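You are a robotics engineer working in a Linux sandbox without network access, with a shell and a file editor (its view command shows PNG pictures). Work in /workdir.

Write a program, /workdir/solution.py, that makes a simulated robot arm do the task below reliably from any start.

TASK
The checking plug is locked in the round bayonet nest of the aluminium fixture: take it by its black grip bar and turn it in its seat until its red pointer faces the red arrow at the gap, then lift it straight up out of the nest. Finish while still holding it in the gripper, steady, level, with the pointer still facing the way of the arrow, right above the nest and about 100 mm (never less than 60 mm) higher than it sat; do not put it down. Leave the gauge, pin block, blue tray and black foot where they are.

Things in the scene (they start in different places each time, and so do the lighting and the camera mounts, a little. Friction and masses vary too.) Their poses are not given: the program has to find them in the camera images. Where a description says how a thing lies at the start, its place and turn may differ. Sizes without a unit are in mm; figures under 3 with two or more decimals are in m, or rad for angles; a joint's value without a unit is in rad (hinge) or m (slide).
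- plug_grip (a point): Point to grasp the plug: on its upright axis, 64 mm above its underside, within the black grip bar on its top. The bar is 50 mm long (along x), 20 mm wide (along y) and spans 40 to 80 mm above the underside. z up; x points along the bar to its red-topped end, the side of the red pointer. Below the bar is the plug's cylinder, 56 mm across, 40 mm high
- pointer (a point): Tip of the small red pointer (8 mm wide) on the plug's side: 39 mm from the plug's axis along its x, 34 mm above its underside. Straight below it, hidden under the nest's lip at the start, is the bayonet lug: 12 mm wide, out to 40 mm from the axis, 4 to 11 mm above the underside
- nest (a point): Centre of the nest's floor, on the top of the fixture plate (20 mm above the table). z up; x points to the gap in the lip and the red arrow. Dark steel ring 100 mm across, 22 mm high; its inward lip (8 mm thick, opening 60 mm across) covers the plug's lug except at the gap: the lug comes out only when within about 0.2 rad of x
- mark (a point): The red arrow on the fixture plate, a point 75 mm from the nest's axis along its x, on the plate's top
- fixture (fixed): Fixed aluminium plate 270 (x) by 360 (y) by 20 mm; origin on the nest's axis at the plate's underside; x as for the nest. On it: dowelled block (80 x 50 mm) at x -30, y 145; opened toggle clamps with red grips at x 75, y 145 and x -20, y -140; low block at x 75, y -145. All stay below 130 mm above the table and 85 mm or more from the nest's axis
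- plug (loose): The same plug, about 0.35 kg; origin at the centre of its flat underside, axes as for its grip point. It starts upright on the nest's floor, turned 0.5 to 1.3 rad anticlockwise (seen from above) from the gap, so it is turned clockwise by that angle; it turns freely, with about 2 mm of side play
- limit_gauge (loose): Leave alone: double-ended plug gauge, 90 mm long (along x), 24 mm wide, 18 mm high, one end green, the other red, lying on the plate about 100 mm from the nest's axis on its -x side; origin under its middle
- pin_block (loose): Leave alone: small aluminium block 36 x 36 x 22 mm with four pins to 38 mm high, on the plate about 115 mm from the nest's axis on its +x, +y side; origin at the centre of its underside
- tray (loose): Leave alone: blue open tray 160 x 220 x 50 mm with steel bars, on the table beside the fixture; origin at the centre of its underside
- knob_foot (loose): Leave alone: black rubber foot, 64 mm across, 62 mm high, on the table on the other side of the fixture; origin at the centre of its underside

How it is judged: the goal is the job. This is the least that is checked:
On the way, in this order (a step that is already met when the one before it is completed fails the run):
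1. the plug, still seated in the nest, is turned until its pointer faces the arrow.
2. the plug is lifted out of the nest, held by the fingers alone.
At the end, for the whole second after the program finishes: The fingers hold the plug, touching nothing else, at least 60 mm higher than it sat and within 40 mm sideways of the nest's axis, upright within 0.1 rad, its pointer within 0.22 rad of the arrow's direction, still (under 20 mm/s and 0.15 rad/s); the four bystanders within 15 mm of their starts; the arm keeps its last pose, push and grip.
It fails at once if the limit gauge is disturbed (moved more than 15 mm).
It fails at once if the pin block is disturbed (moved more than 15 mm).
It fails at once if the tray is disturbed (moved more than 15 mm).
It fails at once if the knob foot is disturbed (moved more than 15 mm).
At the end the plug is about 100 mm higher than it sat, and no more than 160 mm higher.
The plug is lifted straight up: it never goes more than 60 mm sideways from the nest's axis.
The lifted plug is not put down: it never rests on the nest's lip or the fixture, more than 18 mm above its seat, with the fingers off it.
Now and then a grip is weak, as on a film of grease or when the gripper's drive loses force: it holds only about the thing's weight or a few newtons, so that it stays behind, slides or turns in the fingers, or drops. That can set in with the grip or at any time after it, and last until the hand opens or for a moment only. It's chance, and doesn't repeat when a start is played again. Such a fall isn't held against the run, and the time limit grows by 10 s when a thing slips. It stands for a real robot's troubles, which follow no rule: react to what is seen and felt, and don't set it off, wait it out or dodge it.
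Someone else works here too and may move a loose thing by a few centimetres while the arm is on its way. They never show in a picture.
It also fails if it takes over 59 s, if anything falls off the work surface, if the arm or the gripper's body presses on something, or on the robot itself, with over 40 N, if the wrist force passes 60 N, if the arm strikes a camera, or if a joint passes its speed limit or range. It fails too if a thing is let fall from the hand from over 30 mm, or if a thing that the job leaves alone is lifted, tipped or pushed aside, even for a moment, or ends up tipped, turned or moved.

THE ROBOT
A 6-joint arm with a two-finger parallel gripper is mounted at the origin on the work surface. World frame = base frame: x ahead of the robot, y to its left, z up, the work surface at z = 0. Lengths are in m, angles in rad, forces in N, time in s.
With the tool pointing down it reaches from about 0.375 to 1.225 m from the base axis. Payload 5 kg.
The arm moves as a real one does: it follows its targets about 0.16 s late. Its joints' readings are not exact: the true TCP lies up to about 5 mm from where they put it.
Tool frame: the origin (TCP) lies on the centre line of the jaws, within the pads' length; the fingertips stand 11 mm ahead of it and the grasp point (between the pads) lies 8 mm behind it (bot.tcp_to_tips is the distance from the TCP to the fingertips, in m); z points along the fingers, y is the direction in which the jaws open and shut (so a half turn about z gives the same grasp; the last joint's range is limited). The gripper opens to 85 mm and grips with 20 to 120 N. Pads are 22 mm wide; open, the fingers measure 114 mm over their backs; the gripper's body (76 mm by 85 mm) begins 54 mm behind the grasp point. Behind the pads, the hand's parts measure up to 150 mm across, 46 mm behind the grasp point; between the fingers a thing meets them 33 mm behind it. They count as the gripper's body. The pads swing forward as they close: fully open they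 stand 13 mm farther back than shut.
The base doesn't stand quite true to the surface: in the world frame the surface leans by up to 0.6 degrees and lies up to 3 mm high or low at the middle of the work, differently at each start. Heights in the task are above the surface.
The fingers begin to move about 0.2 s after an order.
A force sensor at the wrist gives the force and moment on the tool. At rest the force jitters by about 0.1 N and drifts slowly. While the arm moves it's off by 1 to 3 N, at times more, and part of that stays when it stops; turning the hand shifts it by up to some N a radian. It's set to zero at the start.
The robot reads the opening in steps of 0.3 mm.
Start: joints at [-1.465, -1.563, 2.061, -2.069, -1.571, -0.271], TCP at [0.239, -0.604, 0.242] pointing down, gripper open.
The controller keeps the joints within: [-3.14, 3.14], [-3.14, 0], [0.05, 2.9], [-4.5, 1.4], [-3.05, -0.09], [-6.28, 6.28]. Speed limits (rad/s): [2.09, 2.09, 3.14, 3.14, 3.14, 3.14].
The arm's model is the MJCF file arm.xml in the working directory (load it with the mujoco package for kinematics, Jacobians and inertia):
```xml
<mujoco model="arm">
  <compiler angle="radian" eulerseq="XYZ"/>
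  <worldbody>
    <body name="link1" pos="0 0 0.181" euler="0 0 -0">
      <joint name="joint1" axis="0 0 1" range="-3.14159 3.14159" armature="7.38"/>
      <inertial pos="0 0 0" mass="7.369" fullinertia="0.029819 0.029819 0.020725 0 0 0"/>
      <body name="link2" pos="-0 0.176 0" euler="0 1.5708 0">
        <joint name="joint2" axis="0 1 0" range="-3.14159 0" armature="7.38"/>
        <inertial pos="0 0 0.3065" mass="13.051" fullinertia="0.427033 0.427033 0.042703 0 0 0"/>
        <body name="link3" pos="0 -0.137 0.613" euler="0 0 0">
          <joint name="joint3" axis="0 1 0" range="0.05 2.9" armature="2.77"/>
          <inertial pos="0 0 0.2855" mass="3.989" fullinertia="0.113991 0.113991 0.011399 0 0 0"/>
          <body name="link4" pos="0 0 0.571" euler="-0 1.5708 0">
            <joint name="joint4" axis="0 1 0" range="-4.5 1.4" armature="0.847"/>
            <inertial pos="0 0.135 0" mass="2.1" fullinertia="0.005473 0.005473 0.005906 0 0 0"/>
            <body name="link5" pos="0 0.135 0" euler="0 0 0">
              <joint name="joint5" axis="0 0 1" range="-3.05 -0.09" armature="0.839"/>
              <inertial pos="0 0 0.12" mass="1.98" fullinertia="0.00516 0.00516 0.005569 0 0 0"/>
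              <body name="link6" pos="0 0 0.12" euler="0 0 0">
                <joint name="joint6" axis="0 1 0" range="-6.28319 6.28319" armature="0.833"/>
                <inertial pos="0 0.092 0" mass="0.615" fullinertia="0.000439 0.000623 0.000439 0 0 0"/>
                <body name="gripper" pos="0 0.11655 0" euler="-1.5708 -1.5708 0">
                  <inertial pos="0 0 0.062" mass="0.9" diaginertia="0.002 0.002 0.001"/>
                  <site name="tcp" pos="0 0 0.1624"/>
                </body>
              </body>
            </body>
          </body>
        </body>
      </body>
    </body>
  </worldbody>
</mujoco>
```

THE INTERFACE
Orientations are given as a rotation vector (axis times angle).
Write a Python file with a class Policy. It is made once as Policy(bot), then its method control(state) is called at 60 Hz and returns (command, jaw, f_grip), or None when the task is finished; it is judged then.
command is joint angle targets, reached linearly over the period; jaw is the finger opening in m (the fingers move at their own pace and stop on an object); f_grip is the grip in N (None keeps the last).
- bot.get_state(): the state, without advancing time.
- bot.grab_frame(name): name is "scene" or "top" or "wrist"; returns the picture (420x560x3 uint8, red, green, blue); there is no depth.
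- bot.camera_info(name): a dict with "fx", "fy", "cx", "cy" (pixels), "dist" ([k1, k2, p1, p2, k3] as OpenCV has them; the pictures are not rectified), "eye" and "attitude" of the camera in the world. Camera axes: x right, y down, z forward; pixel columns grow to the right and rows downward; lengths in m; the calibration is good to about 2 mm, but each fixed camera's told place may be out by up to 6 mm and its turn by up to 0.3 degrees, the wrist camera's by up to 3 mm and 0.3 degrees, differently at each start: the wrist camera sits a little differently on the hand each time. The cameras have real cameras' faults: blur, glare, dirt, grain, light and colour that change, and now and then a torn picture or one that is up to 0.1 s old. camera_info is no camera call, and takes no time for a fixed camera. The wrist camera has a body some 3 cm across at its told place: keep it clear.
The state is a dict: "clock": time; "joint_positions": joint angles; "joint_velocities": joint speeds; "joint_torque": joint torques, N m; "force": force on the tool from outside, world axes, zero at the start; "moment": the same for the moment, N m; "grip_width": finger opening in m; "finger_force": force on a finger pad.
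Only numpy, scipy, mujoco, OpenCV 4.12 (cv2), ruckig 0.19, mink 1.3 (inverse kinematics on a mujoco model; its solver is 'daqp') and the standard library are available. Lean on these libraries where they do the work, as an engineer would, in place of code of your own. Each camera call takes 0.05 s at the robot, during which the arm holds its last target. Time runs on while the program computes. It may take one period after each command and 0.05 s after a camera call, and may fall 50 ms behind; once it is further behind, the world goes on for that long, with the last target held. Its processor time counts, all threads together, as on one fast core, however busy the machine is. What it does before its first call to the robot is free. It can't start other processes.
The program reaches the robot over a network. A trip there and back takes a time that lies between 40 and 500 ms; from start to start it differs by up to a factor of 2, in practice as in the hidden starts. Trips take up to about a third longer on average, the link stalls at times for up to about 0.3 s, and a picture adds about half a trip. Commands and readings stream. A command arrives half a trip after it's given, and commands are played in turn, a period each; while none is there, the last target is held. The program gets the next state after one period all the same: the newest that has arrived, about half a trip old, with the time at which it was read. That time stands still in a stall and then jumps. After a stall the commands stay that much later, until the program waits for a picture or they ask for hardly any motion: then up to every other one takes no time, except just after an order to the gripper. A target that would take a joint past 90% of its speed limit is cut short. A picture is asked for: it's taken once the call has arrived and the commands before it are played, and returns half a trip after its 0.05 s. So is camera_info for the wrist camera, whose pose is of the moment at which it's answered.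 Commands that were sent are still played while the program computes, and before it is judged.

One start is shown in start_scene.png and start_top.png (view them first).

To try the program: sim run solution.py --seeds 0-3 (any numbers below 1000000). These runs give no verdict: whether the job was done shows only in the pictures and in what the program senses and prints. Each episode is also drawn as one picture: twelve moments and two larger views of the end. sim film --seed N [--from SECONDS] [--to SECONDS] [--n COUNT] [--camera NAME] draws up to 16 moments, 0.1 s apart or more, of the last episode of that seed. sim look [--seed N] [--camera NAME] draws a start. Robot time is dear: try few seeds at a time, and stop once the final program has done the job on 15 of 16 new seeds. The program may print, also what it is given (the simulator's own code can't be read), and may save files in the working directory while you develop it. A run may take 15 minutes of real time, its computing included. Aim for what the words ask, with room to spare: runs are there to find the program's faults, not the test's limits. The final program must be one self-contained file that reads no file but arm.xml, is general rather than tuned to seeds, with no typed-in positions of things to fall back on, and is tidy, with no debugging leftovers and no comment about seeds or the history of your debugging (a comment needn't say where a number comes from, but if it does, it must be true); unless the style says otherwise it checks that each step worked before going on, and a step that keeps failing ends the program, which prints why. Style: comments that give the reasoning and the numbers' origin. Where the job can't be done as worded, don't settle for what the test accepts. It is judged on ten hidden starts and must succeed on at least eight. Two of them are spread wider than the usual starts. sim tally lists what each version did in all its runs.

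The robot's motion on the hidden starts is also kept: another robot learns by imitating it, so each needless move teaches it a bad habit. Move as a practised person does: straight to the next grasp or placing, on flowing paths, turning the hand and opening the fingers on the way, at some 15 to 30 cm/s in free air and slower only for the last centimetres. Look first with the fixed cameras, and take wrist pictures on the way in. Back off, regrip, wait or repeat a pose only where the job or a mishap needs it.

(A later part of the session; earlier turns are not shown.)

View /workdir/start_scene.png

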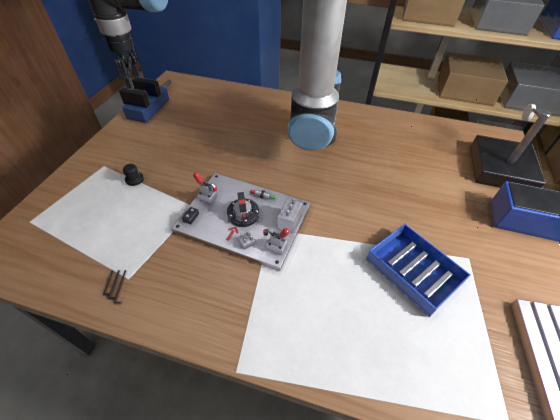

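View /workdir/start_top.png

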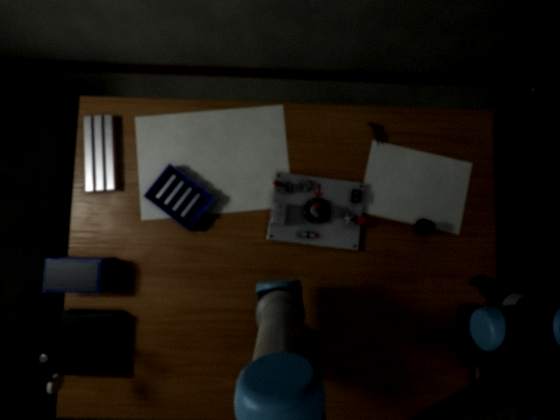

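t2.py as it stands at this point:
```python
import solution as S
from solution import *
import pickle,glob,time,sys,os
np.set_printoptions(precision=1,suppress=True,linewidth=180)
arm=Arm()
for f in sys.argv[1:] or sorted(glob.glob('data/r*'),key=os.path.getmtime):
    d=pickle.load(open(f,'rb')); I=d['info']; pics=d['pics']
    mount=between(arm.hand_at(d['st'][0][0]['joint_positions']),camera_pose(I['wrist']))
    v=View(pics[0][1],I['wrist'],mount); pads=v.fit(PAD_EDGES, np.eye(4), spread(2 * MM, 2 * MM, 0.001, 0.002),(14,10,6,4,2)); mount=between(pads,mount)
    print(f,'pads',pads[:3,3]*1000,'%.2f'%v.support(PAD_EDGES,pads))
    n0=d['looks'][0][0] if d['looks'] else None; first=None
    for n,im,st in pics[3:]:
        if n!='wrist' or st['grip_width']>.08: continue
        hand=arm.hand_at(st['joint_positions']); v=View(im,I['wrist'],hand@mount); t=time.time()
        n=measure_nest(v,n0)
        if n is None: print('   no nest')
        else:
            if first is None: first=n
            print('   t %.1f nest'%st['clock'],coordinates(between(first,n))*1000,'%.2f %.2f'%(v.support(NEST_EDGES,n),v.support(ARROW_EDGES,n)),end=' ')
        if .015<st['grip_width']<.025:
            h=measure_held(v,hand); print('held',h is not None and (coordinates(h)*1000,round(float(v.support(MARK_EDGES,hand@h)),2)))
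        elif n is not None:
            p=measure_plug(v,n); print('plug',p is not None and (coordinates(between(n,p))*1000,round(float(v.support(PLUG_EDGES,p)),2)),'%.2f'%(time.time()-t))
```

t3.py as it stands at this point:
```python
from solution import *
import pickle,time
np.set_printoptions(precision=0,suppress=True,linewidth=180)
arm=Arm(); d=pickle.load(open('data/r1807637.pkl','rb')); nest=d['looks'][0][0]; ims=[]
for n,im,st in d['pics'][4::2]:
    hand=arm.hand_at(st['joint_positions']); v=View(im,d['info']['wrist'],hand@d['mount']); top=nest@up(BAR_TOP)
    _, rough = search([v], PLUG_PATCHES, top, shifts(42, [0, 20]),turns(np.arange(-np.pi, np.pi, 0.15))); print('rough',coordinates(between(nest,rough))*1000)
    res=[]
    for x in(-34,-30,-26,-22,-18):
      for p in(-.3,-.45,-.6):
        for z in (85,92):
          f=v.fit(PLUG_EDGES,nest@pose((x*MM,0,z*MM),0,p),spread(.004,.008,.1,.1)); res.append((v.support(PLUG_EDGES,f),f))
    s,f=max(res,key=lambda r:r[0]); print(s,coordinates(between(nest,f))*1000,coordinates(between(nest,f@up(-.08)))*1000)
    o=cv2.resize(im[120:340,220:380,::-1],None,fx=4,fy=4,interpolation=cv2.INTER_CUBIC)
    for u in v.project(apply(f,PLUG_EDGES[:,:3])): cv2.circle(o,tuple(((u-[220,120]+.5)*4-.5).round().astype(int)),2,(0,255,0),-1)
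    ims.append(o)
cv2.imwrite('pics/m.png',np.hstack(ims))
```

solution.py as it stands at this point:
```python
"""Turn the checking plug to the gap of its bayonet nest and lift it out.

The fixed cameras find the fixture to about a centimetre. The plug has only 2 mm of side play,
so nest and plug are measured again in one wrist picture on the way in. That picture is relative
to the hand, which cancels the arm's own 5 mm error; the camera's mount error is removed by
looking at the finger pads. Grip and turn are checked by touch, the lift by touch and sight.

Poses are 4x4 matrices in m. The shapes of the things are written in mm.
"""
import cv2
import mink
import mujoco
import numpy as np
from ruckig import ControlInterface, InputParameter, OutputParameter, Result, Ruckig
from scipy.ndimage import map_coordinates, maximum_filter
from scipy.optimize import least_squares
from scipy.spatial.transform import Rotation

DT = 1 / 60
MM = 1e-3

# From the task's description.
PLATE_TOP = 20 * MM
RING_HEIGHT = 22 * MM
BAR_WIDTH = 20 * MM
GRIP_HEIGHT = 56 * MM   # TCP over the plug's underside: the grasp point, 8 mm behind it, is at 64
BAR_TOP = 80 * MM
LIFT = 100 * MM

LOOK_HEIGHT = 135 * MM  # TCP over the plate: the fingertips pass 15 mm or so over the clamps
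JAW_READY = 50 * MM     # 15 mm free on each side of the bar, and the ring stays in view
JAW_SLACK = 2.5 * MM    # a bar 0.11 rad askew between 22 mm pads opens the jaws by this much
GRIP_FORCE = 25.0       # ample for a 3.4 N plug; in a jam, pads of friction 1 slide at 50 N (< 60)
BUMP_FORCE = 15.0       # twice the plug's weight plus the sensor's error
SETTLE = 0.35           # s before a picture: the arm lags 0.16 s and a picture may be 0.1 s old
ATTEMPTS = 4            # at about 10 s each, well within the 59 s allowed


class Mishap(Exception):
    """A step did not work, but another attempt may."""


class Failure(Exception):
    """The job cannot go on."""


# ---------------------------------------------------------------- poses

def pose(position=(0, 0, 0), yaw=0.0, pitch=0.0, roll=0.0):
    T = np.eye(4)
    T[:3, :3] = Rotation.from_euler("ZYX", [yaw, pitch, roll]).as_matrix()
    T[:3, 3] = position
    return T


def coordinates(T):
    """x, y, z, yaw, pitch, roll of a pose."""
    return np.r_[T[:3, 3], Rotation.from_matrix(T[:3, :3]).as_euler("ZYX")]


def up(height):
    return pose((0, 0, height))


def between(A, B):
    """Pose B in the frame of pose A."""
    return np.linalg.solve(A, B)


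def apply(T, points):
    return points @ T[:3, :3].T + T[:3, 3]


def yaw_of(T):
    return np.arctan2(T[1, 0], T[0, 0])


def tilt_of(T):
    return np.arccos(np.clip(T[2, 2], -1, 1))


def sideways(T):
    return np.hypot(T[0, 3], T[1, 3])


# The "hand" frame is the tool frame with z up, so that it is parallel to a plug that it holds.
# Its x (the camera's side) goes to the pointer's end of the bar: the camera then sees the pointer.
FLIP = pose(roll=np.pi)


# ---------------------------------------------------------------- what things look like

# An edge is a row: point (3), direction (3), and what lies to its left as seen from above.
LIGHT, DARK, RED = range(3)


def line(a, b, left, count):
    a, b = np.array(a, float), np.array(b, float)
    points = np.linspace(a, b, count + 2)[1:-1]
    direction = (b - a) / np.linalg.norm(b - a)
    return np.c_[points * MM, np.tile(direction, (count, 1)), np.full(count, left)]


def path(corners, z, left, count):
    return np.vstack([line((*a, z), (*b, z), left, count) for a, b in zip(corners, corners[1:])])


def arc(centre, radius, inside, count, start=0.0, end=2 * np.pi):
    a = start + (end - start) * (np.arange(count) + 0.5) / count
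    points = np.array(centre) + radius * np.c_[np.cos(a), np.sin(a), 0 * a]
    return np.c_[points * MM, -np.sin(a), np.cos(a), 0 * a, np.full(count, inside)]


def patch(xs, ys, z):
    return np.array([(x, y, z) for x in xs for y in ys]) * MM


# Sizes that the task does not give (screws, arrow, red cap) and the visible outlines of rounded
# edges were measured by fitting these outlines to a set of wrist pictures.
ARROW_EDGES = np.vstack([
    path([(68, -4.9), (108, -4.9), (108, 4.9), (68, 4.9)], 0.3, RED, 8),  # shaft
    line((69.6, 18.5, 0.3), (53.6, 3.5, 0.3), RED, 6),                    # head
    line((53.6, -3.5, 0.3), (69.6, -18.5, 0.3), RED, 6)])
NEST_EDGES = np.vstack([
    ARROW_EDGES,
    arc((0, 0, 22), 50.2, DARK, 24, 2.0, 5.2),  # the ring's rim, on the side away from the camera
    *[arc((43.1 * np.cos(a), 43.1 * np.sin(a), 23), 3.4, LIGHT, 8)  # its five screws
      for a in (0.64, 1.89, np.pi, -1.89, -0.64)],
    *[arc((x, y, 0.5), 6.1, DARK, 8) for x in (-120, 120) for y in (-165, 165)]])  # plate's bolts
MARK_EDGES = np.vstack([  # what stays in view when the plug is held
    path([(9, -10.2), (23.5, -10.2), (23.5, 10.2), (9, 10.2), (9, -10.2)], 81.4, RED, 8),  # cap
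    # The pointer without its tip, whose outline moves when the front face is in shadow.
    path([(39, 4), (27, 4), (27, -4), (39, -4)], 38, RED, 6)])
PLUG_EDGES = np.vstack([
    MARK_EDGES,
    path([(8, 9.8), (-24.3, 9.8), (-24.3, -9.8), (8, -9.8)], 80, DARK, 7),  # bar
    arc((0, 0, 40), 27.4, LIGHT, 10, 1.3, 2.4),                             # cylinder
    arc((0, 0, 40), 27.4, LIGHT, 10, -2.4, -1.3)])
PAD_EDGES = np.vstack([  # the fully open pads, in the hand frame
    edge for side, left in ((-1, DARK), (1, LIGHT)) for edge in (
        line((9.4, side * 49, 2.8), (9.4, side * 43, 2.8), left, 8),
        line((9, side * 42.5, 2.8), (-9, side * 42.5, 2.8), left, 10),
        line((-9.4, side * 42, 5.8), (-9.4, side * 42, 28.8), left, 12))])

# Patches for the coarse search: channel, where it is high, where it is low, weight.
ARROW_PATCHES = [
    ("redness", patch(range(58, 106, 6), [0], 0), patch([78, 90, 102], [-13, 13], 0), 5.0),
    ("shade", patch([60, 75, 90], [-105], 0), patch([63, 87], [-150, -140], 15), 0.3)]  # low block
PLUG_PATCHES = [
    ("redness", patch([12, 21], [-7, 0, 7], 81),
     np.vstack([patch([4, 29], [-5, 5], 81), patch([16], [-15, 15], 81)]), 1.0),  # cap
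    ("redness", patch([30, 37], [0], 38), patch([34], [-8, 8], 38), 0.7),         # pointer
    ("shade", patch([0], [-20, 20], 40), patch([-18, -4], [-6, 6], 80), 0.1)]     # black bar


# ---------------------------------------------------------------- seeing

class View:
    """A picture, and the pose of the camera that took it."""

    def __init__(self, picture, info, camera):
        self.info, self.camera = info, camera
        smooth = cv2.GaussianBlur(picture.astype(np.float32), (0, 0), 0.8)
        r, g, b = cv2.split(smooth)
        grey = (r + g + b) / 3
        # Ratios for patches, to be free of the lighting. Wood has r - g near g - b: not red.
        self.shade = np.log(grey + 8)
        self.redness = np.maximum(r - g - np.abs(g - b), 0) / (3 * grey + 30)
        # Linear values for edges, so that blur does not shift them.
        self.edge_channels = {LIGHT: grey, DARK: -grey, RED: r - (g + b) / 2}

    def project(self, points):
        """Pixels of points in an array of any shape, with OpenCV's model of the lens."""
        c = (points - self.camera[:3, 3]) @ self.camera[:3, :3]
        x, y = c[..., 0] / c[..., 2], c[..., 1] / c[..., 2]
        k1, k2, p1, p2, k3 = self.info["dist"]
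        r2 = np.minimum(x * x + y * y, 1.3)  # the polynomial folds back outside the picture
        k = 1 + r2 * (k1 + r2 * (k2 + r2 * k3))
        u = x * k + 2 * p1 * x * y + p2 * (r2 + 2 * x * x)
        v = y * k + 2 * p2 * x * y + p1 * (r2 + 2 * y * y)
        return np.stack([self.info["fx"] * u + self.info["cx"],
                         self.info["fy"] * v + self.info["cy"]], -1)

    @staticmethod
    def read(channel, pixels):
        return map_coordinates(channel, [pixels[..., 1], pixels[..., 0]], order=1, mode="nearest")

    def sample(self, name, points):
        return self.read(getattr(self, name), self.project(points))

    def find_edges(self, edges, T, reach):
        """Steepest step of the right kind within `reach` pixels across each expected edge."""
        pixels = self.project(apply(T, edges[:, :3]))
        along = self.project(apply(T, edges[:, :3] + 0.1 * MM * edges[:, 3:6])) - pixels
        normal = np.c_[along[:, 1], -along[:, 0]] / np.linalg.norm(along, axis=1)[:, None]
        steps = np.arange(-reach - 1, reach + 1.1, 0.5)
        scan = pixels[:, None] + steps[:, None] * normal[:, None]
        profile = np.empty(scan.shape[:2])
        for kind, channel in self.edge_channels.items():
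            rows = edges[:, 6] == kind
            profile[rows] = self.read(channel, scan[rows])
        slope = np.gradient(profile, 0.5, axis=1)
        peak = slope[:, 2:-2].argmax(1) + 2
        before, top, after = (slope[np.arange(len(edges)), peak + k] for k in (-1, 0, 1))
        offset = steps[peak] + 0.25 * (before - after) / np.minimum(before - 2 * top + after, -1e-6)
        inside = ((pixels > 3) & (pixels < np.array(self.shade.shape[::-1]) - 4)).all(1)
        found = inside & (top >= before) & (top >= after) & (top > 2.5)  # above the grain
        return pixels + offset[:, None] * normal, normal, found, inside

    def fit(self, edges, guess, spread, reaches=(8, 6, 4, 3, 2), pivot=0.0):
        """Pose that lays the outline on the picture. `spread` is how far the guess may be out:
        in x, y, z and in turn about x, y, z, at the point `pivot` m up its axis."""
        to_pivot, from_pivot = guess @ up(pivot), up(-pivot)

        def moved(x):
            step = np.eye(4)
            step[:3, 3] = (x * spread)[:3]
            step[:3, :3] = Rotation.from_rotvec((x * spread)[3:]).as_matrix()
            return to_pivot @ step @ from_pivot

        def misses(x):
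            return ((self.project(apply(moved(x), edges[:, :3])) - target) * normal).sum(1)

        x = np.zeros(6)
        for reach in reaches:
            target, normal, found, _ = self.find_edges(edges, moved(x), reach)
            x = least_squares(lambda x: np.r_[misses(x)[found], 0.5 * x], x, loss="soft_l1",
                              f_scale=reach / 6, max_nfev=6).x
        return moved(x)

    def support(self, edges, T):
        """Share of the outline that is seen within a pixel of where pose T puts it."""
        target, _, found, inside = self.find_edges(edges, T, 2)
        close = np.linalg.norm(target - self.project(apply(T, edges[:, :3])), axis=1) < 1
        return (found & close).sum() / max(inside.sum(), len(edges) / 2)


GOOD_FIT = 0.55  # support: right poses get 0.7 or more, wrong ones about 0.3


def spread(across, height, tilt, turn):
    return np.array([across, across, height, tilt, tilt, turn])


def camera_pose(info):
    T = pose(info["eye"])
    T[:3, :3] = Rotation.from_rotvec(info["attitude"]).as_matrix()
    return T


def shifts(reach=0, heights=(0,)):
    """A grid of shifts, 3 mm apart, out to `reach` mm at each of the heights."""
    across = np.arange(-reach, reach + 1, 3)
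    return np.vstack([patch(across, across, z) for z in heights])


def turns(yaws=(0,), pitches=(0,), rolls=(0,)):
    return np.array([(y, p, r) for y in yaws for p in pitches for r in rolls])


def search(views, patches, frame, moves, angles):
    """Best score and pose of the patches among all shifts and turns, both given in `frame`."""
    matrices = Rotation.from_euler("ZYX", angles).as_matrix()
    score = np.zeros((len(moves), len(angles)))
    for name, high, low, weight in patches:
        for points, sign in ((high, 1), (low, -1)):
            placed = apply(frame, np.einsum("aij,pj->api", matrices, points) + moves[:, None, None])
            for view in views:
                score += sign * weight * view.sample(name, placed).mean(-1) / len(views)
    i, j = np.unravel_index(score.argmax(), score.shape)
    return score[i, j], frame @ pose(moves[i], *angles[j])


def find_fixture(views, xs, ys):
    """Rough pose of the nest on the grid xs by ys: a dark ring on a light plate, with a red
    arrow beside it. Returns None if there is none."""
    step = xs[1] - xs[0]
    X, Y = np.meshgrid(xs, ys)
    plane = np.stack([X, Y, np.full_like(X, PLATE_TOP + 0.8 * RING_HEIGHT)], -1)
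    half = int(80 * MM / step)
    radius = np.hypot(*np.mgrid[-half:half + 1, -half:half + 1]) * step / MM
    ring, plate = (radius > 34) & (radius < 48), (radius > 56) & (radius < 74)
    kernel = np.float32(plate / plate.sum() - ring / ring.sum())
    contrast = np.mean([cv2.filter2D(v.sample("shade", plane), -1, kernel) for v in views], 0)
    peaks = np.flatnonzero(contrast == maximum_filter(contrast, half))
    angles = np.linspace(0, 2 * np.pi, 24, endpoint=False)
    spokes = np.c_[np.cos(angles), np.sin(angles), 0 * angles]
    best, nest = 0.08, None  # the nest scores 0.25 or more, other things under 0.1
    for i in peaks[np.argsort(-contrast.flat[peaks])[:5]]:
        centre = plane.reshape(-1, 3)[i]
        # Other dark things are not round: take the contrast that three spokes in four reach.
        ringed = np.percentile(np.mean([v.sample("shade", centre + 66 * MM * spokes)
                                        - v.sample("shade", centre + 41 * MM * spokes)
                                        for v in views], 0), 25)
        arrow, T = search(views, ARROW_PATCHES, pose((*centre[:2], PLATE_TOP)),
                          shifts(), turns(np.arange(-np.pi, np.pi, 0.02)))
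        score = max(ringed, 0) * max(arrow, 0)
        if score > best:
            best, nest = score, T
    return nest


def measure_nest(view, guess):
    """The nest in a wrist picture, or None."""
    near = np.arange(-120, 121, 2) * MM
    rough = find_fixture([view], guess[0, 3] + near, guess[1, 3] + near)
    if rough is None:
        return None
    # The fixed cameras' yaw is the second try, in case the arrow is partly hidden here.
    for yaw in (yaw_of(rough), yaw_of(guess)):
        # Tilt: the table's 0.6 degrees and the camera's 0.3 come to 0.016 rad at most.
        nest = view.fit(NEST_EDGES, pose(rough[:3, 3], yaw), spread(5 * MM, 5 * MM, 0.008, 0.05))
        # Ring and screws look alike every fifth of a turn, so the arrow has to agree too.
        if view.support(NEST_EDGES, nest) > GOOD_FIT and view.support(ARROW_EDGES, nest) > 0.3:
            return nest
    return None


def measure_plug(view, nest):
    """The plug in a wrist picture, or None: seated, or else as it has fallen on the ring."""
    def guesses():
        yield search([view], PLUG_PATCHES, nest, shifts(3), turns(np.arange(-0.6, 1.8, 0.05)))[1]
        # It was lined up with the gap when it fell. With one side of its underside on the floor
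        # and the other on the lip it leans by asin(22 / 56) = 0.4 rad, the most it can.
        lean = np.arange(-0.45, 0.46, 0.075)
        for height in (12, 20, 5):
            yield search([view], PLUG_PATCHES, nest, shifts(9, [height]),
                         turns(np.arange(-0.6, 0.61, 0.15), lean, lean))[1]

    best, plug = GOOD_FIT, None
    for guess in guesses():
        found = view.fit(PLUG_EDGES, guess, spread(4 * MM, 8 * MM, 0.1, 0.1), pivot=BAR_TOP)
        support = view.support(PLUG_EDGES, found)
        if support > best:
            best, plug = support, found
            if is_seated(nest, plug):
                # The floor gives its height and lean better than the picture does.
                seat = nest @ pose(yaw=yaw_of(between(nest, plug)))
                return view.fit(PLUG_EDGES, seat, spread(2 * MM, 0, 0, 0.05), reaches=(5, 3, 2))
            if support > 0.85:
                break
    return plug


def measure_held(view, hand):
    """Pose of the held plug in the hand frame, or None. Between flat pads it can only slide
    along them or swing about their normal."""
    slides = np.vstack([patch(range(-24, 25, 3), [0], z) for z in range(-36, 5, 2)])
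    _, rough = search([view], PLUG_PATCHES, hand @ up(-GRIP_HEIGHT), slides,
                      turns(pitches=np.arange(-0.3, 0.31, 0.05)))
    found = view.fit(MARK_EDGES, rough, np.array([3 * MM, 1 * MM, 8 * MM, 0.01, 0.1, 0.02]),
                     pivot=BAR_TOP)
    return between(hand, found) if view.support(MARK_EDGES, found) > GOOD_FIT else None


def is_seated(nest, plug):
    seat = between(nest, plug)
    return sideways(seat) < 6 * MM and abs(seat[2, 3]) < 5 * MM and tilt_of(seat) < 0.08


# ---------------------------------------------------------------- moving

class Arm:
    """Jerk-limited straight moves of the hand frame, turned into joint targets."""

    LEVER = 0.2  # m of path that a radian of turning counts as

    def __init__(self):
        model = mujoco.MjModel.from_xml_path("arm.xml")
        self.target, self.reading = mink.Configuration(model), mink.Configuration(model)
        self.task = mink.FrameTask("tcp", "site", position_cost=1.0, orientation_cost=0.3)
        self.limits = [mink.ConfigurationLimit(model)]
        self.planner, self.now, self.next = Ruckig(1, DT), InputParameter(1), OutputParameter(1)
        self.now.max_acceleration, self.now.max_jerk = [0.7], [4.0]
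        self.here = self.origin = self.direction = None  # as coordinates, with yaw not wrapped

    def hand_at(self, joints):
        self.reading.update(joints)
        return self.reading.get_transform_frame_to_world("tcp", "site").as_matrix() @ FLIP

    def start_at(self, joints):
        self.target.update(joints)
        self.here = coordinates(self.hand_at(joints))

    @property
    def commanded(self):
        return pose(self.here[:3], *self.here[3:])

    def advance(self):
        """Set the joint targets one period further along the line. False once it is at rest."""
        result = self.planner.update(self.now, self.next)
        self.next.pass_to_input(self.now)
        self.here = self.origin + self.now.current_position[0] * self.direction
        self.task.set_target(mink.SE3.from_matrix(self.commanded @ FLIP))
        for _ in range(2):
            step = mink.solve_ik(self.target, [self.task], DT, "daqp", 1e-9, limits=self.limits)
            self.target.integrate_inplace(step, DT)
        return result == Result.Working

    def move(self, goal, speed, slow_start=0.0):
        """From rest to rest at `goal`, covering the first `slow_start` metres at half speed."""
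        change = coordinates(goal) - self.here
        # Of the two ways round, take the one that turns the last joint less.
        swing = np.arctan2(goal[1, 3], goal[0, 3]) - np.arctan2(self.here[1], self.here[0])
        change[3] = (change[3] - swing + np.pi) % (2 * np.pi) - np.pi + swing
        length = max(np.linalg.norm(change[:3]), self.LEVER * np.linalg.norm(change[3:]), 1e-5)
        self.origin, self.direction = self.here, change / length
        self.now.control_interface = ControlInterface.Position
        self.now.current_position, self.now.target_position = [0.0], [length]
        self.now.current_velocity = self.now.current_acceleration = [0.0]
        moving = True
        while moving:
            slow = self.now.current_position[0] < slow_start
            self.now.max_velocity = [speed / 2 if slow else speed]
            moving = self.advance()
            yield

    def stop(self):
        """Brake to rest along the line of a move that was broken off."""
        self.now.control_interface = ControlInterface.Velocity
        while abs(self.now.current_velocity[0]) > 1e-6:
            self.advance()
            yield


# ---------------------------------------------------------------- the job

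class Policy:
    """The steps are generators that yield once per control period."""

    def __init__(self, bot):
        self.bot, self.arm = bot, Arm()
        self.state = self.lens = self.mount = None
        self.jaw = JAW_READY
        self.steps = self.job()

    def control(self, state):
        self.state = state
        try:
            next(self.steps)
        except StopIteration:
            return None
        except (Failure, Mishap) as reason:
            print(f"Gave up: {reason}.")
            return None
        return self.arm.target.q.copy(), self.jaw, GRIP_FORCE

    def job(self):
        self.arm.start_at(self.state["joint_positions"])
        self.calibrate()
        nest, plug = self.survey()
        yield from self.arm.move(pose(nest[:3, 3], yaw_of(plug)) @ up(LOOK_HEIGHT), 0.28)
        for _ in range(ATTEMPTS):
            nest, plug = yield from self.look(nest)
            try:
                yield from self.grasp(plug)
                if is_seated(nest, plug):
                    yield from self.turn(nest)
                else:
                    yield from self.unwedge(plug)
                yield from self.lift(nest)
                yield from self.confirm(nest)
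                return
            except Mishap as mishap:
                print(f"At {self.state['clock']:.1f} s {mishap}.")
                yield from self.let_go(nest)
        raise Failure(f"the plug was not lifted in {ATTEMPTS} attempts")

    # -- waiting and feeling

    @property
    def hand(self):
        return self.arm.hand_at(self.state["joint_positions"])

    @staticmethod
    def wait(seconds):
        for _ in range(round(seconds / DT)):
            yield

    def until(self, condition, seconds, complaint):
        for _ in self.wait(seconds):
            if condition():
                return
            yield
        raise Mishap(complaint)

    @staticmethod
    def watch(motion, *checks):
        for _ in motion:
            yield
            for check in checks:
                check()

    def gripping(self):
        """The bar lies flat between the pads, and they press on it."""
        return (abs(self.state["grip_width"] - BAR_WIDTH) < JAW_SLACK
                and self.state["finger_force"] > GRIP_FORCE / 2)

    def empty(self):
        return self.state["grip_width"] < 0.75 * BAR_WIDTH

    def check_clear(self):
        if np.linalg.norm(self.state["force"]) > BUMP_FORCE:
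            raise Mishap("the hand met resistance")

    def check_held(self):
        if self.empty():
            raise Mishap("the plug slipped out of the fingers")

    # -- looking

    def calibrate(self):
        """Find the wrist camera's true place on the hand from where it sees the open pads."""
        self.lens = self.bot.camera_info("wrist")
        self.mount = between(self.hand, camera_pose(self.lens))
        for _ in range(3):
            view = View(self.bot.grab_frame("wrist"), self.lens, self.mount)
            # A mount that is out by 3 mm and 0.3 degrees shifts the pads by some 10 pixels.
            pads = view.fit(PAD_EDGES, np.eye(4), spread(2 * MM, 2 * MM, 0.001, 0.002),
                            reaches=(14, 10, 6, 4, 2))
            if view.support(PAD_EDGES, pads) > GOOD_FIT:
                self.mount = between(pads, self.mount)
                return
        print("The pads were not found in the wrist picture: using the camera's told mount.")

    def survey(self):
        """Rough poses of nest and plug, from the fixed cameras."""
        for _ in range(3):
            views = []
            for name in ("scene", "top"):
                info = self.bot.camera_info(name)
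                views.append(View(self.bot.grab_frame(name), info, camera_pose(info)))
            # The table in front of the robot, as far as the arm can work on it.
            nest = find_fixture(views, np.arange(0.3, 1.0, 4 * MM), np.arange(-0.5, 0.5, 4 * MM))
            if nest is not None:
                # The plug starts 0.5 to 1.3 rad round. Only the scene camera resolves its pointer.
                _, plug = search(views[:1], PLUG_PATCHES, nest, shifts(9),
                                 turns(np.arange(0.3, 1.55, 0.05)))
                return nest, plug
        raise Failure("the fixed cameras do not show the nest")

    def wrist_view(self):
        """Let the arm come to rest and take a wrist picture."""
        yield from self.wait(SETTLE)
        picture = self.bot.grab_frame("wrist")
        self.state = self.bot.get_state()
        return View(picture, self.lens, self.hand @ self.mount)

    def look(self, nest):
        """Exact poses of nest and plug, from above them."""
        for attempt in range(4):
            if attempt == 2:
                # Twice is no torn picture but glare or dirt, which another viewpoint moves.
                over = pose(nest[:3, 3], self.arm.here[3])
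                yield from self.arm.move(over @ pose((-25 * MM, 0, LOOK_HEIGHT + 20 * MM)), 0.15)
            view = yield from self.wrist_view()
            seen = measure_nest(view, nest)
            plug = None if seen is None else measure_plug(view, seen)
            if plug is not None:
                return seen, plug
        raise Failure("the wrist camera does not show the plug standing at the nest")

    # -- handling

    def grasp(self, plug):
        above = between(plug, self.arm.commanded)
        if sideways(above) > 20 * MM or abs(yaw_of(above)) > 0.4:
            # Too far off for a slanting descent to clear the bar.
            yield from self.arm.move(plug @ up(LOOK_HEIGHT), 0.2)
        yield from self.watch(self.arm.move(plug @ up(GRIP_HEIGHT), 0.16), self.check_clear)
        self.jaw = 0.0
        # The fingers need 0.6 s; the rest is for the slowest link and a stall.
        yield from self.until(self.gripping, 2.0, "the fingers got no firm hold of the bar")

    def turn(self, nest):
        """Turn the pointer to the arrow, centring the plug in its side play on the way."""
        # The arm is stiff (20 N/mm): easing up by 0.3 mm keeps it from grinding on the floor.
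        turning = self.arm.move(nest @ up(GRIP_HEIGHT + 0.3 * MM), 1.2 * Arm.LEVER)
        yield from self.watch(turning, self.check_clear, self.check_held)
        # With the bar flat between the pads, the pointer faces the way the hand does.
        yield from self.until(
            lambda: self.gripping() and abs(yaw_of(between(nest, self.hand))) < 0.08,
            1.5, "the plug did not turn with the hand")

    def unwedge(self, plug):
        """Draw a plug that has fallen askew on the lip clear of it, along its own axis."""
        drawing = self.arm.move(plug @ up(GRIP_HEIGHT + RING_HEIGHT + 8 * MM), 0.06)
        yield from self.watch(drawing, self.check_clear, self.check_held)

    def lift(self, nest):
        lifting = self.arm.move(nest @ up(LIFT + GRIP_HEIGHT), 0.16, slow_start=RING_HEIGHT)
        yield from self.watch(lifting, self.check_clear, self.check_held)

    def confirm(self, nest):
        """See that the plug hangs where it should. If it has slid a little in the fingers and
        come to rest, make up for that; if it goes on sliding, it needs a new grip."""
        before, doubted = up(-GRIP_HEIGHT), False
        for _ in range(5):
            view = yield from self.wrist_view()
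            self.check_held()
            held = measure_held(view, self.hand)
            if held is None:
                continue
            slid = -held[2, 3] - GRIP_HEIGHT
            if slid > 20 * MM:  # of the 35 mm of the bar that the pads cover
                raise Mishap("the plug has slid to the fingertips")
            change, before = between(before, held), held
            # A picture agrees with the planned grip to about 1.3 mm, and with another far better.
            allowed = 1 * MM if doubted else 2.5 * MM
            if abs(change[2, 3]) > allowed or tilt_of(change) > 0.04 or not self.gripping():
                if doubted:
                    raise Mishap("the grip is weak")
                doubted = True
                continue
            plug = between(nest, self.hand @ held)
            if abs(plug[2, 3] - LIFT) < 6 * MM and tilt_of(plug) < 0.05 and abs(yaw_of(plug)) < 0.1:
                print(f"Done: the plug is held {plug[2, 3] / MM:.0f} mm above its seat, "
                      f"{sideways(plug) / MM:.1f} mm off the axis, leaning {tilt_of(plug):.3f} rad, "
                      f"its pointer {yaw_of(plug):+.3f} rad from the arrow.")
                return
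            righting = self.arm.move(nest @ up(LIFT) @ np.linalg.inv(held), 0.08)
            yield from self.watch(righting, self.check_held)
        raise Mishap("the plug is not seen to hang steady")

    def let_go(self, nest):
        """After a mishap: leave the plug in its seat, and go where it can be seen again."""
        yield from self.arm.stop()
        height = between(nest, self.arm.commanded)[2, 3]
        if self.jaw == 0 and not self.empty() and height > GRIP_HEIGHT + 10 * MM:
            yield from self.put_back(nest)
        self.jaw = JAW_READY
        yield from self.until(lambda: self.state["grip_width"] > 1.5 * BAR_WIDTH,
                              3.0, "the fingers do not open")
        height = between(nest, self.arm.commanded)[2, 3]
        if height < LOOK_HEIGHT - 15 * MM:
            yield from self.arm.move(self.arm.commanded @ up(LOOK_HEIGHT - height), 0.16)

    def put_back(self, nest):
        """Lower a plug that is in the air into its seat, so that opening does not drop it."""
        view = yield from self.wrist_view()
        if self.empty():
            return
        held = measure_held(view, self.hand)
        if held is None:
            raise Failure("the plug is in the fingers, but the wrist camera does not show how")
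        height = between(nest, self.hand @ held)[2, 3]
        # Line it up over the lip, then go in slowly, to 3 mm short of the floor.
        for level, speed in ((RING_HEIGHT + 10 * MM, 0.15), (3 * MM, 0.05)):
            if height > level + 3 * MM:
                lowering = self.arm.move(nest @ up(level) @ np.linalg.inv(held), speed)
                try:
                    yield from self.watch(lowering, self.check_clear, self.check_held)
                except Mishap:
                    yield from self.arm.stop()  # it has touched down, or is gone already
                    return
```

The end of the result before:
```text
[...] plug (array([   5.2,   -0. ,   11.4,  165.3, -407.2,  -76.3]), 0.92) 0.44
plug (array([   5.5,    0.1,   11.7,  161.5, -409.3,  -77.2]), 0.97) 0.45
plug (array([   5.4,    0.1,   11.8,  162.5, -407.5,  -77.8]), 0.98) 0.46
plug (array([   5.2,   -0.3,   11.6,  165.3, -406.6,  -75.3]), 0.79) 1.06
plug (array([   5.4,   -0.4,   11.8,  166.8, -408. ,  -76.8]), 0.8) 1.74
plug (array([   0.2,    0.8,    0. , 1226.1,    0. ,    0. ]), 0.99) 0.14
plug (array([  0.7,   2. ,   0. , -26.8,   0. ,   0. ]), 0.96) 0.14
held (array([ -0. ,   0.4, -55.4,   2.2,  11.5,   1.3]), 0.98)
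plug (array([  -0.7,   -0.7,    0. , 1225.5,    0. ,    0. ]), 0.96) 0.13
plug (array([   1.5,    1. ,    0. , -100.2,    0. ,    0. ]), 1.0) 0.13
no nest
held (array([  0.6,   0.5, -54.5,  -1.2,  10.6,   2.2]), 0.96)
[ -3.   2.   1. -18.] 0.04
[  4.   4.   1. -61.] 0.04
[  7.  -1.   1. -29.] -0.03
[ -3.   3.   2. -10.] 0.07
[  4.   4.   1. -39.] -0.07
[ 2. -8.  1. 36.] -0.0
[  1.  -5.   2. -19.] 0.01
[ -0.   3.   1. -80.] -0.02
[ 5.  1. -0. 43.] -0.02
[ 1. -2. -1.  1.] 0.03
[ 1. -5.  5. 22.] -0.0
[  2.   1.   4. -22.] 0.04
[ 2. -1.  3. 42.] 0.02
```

```bash
cd /workdir; python - <<'E'
s=open('solution.py').read()
def rep(a,b):
    global s
    assert s.count(a)==1,a
    s=s.replace(a,b)
rep('''    if rough is None:
        return None
    # The fixed cameras' yaw is the second try, in case the arrow is partly hidden here.
    for yaw in (yaw_of(rough), yaw_of(guess)):
''','''    # What was known before stands in where this picture hides part of the arrow or the ring.
    starts = [] if rough is None else [rough, pose(rough[:3, 3], yaw_of(guess))]
    for start in starts + [guess]:
''')
rep("pose(rough[:3, 3], yaw), spread","start, spread")
open('solution.py','w').write(s)
E
i=0; for m in "('drop',0.005,0,.028,0)" "('drop',0.0,.009,.028,0)" "('drop',-.007,-.003,.028,-.1)" "('drop',.001,0,.028,.4)"; do i=$((i+1)); (cat solution.py devtail.py inj.py; echo "MODE=$m; np.set_printoptions(suppress=True)") > inj$i.py; echo $m; sim run inj$i.py --seeds $((32+i)); done
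```

```text
('drop',0.005,0,.028,0)
seed 33: ran (22.13 s, 0.55 s of it while the program computed)
  peaks (forces smoothed over 0.04 s; joint_speed as a share of its limit): {'wrist_N': 5.53, 'joint_speed': 0.38}
  printed:
    plug in nest [  0.4  -0.9   0.  937.    0.    0. ]
    At 12.9 s the plug slipped out of the fingers.
    plug in nest [   5.2    0.    11.6  164.3 -407.1  -75.5]
    Done: the plug is held 99 mm above its seat, 1.1 mm off the axis, leaning 0.007 rad, its pointer -0.004 rad from the arrow.
    data/r1807637.pkl
seed 33 drawn, picture: /workdir/pics/film_32_33.png
1 run
('drop',0.0,.009,.028,0)
seed 34: ran (22.79 s, 3.39 s of it while the program computed)
  peaks (forces smoothed over 0.04 s; joint_speed as a share of its limit): {'wrist_N': 5.28, 'joint_speed': 0.38}
  printed:
    plug in nest [   0.3    0.9   -0.  1225.7    0.     0. ]
    At 12.7 s the plug slipped out of the fingers.
    Gave up: the wrist camera does not show the plug standing at the nest.
    data/r1773047.pkl
seed 34 drawn, picture: /workdir/pics/film_33_34.png
1 run
('drop',-.007,-.003,.028,-.1)
seed 35: ran (22.39 s, 5.17 s of it while the program computed)
  peaks (forces smoothed over 0.04 s; joint_speed as a share of its limit): {'wrist_N': 4.28, 'joint_speed': 0.38}
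  printed:
    plug in nest [  -0.9   -0.9    0.  1227.5    0.     0. ]
    At 11.6 s the plug slipped out of the fingers.
    Gave up: the wrist camera does not show the plug standing at the nest.
    data/r1587844.pkl
seed 35 drawn, picture: /workdir/pics/film_34_35.png
1 run
('drop',.001,0,.028,.4)
seed 36: ran (21.66 s, 0.97 s of it while the program computed)
  peaks (forces smoothed over 0.04 s; joint_speed as a share of its limit): {'wrist_N': 4.87, 'joint_speed': 0.38}
  printed:
    plug in nest [   0.7    0.3    0.  1206.8    0.     0. ]
    At 12.7 s the plug slipped out of the fingers.
    plug in nest [   4.1    1.4    9.1  447.6 -318.8   12.6]
    Done: the plug is held 100 mm above its seat, 0.9 mm off the axis, leaning 0.009 rad, its pointer +0.001 rad from the arrow.
    data/r1762225.pkl
seed 36 drawn, picture: /workdir/pics/film_35_36.png
1 run
```

```bash
cd /workdir; python - <<'E'
import pickle,cv2,numpy as np
ims=[]
for f in('r1773047','r1587844'):
    d=pickle.load(open(f'data/{f}.pkl','rb'))
    ims.append(np.hstack([cv2.resize(d['pics'][k][1][80:360,160:440,::-1],None,fx=2.5,fy=2.5,interpolation=cv2.INTER_CUBIC) for k in(4,6)]))
cv2.imwrite('pics/m.png',np.vstack(ims))
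E
```

View /workdir/pics/m.png

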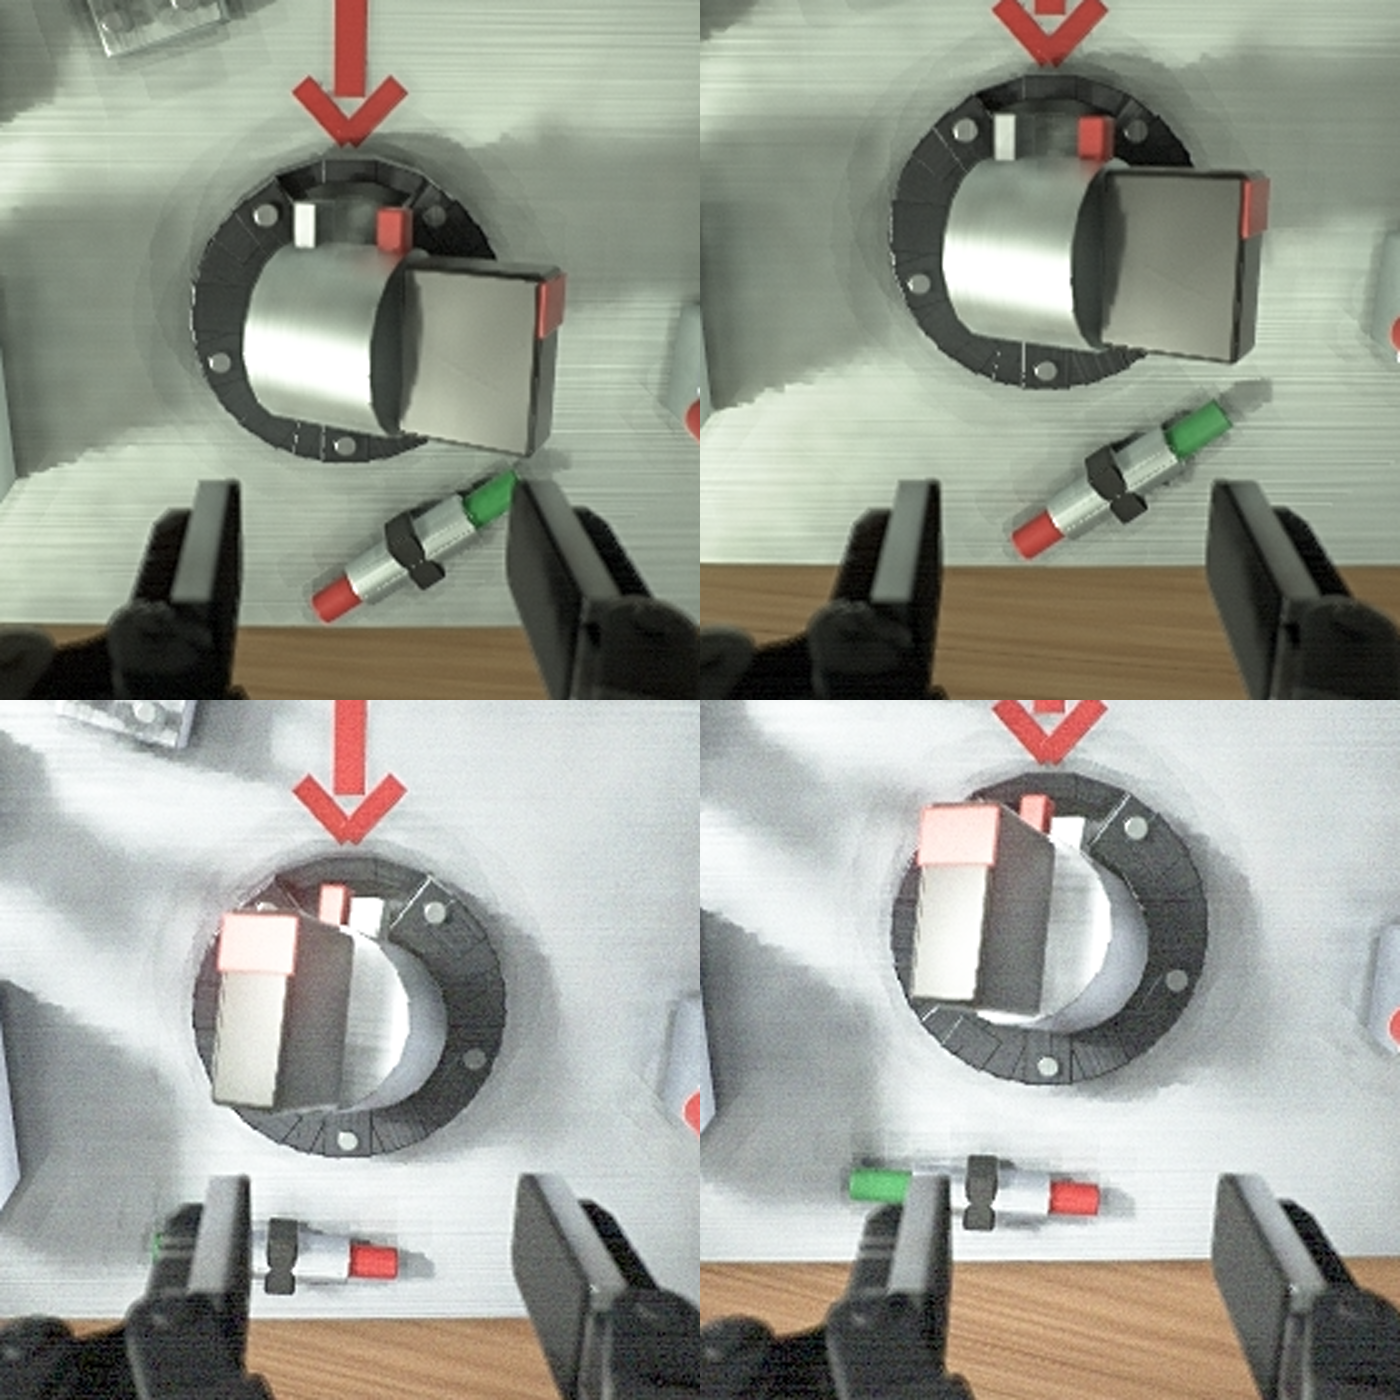

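```bash
cd /workdir; python - <<'E'
s=open('solution.py').read()
def rep(a,b):
    global s
    assert s.count(a)==1,a
    s=s.replace(a,b)
rep("LIGHT, DARK, RED = range(3)","LIGHT, DARK, RED, EITHER = range(4)")
rep("80, DARK, 7),  # bar","80, EITHER, 7),  # bar: black, or glaring")
rep("RED: r - (g + b) / 2}","RED: r - (g + b) / 2, EITHER: grey}")
rep('''        peak = slope''','''        slope = np.where(edges[:, 6:] == EITHER, np.abs(slope), slope)
        peak = slope''')
rep('''        # Linear values for''','''        self.reddish = self.redness / (self.redness + 0.05)  # glare can leave the cap only pink
        # Linear values for''')
rep('''    ("redness", patch([12, 21]''','''    ("reddish", patch([12, 21]''')
rep('''    ("redness", patch([30, 37], [0], 38), patch([34], [-8, 8], 38), 0.7),         # pointer
    ("shade", patch([0], [-20, 20], 40), patch([-18, -4], [-6, 6], 80), 0.1)]     # black bar''','''    ("reddish", patch([30, 37], [0], 38), patch([34], [-8, 8], 38), 0.7)]         # pointer''')
rep("the most it can.","and as a rule no more.")
open('solution.py','w').write(s)
E
python t2.py | grep -o 'data.*pkl\|held.*\|plug.*'; cat > t4.py <<'E'
from solution import *
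import pickle,glob
for f in sorted(glob.glob('data/r*')):
    d=pickle.load(open(f,'rb')); I=d['info']
    views=[View(im,I[n],camera_pose(I[n])) for n,im,st in d['pics'][1:3]]
    nest = find_fixture(views, np.arange(0.3, 1.0, 4 * MM), np.arange(-0.5, 0.5, 4 * MM))
    _, plug = search(views[:1], PLUG_PATCHES, nest, shifts(9),turns(np.arange(0.3, 1.55, 0.05)))
    n,p=d['looks'][0]; print(np.round(coordinates(between(n,nest))[:4]*1000),round(yaw_of(between(p,plug)),2))
E
python t4.py
```

```text
data/r1433713.pkl
plug (array([ -0.3,   0.1,  -0. , 994. ,   0. ,   0. ]), 0.97) 0.14
held (array([  0.3,   0.4, -55.7,   3.6,   3.2,   1.8]), 0.98)
data/r1548321.pkl
plug (array([  -0.1,   -0.7,    0. , 1291.3,    0. ,    0. ]), 0.97) 0.13
held (array([  0.3,   0.4, -55.8,   1.1,   4.6,   4. ]), 1.0)
data/r1548025.pkl
plug (array([  0.2,   0.9,  -0. , 935.5,   0. ,   0. ]), 0.98) 0.14
held (array([  0.2,   0.2, -57. ,   5.8,  -9. ,   0.4]), 0.98)
data/r1489396.pkl
plug (array([  0.8,   1.2,   0. , 594.7,   0. ,   0. ]), 0.99) 0.13
held (array([-23.6,  -0.3, -49.2,  -7.2, 286.8,  -6.9]), 0.62)
data/r1832542.pkl
plug (array([   0.3,    1.5,    0. , 1176.6,    0. ,    0. ]), 0.97) 0.14
held (array([  0.3,   0.4, -55.5,   3.3,   4.7,   3.5]), 0.94)
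data/r1731524.pkl
plug (array([  0.7,   1. ,   0. , 679.6,   0. ,   0. ]), 0.98) 0.13
held (array([ -0.2,   0.2, -55.2,   6.1,  14.2,   1.1]), 0.98)
data/r1546250.pkl
plug (array([  0.4,   0.3,   0. , 576.2,   0. ,   0. ]), 0.98) 0.13
held (array([  0. ,  -0.3, -55.8,   4.2,   3.3,  -3.3]), 0.98)
data/r1670565.pkl
plug (array([  1.3,   0.3,   0. , 965.7,   0. ,   0. ]), 0.97) 0.13
plug (array([-0.9,  0.7, -0. ,  6.7,  0. ,  0. ]), 0.95) 0.12
held (array([  0.6,   0.5, -55.8,   0.5,  -2.4,   4. ]), 1.0)
data/r1519300.pkl
plug (array([  0.8,  -0.5,  -0. , 647.6,   0. ,   0. ]), 0.98) 0.13
held (array([  0.6,   0.7, -68.4,  -4.4,  -8.1,   5.4]), 1.0)
held (array([  0.6,   0.7, -68.3,  -3.9,  -8.1,   5.1]), 1.0)
held (array([  0.5,   0.5, -68.4,  -1.7,  -7.2,   3.8]), 1.0)
data/r1616530.pkl
plug (array([   0.9,    1.4,    0. , 1043.9,    0. ,    0. ]), 0.96) 0.24
held (array([ -0.5,   0.6, -81.6,  -5.7,   0.1,   8.8]), 1.0)
held (array([ -0.4,   0.7, -81.3,  -6.4,   0.9,   9.4]), 1.0)
plug (array([-0.6, -1. ,  0. , -6.5,  0. ,  0. ]), 0.96) 0.14
held (array([  0.1,   0.3, -55.4,   0.6,   8.8,   3.2]), 0.98)
data/r1807637.pkl
plug (array([  0.5,  -1.1,   0. , 937.3,   0. ,   0. ]), 0.89) 0.14
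plug (array([   5.3,    0.1,   11.9,  159.6, -406. ,  -74.2]), 0.91) 0.60
held (array([ -0.7,   0.4, -56.6,  -3.9,  -5.6,   3.9]), 0.98)
data/r1773047.pkl
plug (array([   0.3,    0.9,   -0. , 1225.2,    0. ,    0. ]), 0.98) 0.13
plug False 0.86
plug False 0.87
plug False 0.87
plug False 0.97
data/r1587844.pkl
plug (array([  -1. ,   -0.9,    0. , 1225.6,    0. ,    0. ]), 0.91) 0.14
plug False 0.85
plug False 0.85
plug False 0.85
plug False 0.84
data/r1762225.pkl
plug (array([   0.7,    0.3,    0. , 1206.1,    0. ,    0. ]), 0.95) 0.12
plug (array([   4.1,    1.4,    9. ,  447.6, -318.8,   12.7]), 1.0) 0.34
held (array([ -0.2,   0.8, -55.8,   1.4,  -4.6,   8.4]), 0.98)
[ -3.   2.   1. -18.] -0.06
[  4.   4.   1. -61.] 0.04
[  7.  -1.   1. -29.] 0.07
[ -3.   3.   2. -10.] 0.07
[  4.   4.   1. -39.] -0.07
[ 2. -8.  1. 36.] 0.2
[  1.  -5.   2. -20.] -0.15
[ -0.   3.   1. -80.] -0.12
[ 5.  1. -0. 43.] -0.07
[ 1. -2. -1.  1.] 0.08
[ 0. -2.  1. 41.] -0.17
[ 1. -5.  5. 23.] -0.0
[  2.   1.   4. -22.] -0.11
[ 2. -1.  3. 42.] -0.13
```

```bash
cd /workdir; python - <<'E'
s=open('solution.py').read()
def rep(a,b):
    global s
    assert s.count(a)==1,a
    s=s.replace(a,b)
rep('''        self.reddish = self.redness / (self.redness + 0.05)  # glare can leave the cap only pink
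''','')
s=s.replace('"reddish"','"redness"')
open('solution.py','w').write(s)
E
cat > t3.py <<'E'
from solution import *
import pickle,time
np.set_printoptions(precision=0,suppress=True,linewidth=180)
arm=Arm(); d=pickle.load(open('data/r1587844.pkl','rb')); nest=d['looks'][0][0]; ims=[]
for n,im,st in d['pics'][4::2]:
    hand=arm.hand_at(st['joint_positions']); v=View(im,d['info']['wrist'],hand@d['mount'])
    lean = np.arange(-0.45, 0.46, 0.075)
    for h in(12,20,5):
        sc,g=search([v], PLUG_PATCHES, nest, shifts(9, [h]),turns(np.arange(-0.6, 0.61, 0.15), lean, lean)); f=v.fit(PLUG_EDGES,g,spread(.004,.008,.1,.1),pivot=.08)
        print(sc,coordinates(between(nest,g))*1000,v.support(PLUG_EDGES,f))
    res=[]
    for y in(-.2,0):
      for p in(.2,.3,.4):
        for r in (-.2,-.3,-.4):
          f=v.fit(PLUG_EDGES,nest@pose((-.004,-.004,.012),y,p,r),spread(.004,.008,.1,.1),pivot=.08); res.append((v.support(PLUG_EDGES,f),f))
    s,f=max(res,key=lambda r:r[0]); print(s,coordinates(between(nest,f))*1000, im[tuple(v.project(apply(f,np.array([.016,0,.081]))).astype(int)[::-1])])
E
python t3.py; python t4.py
```

```text
0.12229185178875923 [   9.   -3.   12. -600.  450. -450.] 0.17582417582417584
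0.1286004688590765 [  -9.    9.   20. -600. -450.  375.] 0.2857142857142857
0.12562406808137894 [   9.   -6.    5. -600.  450. -450.] 0.1978021978021978
0.5824175824175825 [  -1.   -0.   29. -195.  301. -422.] [255 248 243]
0.20645278180018067 [   9.    6.   12. -150.  450.  -75.] 0.27472527472527475
0.20081606321036816 [   9.    3.   20. -150.  450. -150.] 0.2857142857142857
0.21642212802544236 [   9.    6.    5. -150.  450.  -75.] 0.24175824175824176
0.5274725274725275 [   1.    0.   27. -202.  234. -409.] [253 236 229]
[ -3.   2.   1. -18.] 0.04
[  4.   4.   1. -61.] 0.04
[  7.  -1.   1. -29.] 0.07
[ -3.   3.   2. -10.] 0.07
[  4.   4.   1. -39.] -0.07
[ 2. -8.  1. 36.] -0.0
[  1.  -5.   2. -20.] 0.0
[ -0.   3.   1. -80.] -0.02
[ 5.  1. -0. 43.] 0.03
[ 1. -2. -1.  1.] 0.08
[ 0. -2.  1. 41.] -0.12
[ 1. -5.  5. 23.] 0.05
[  2.   1.   4. -22.] 0.09
[ 2. -1.  3. 42.] 0.02
```

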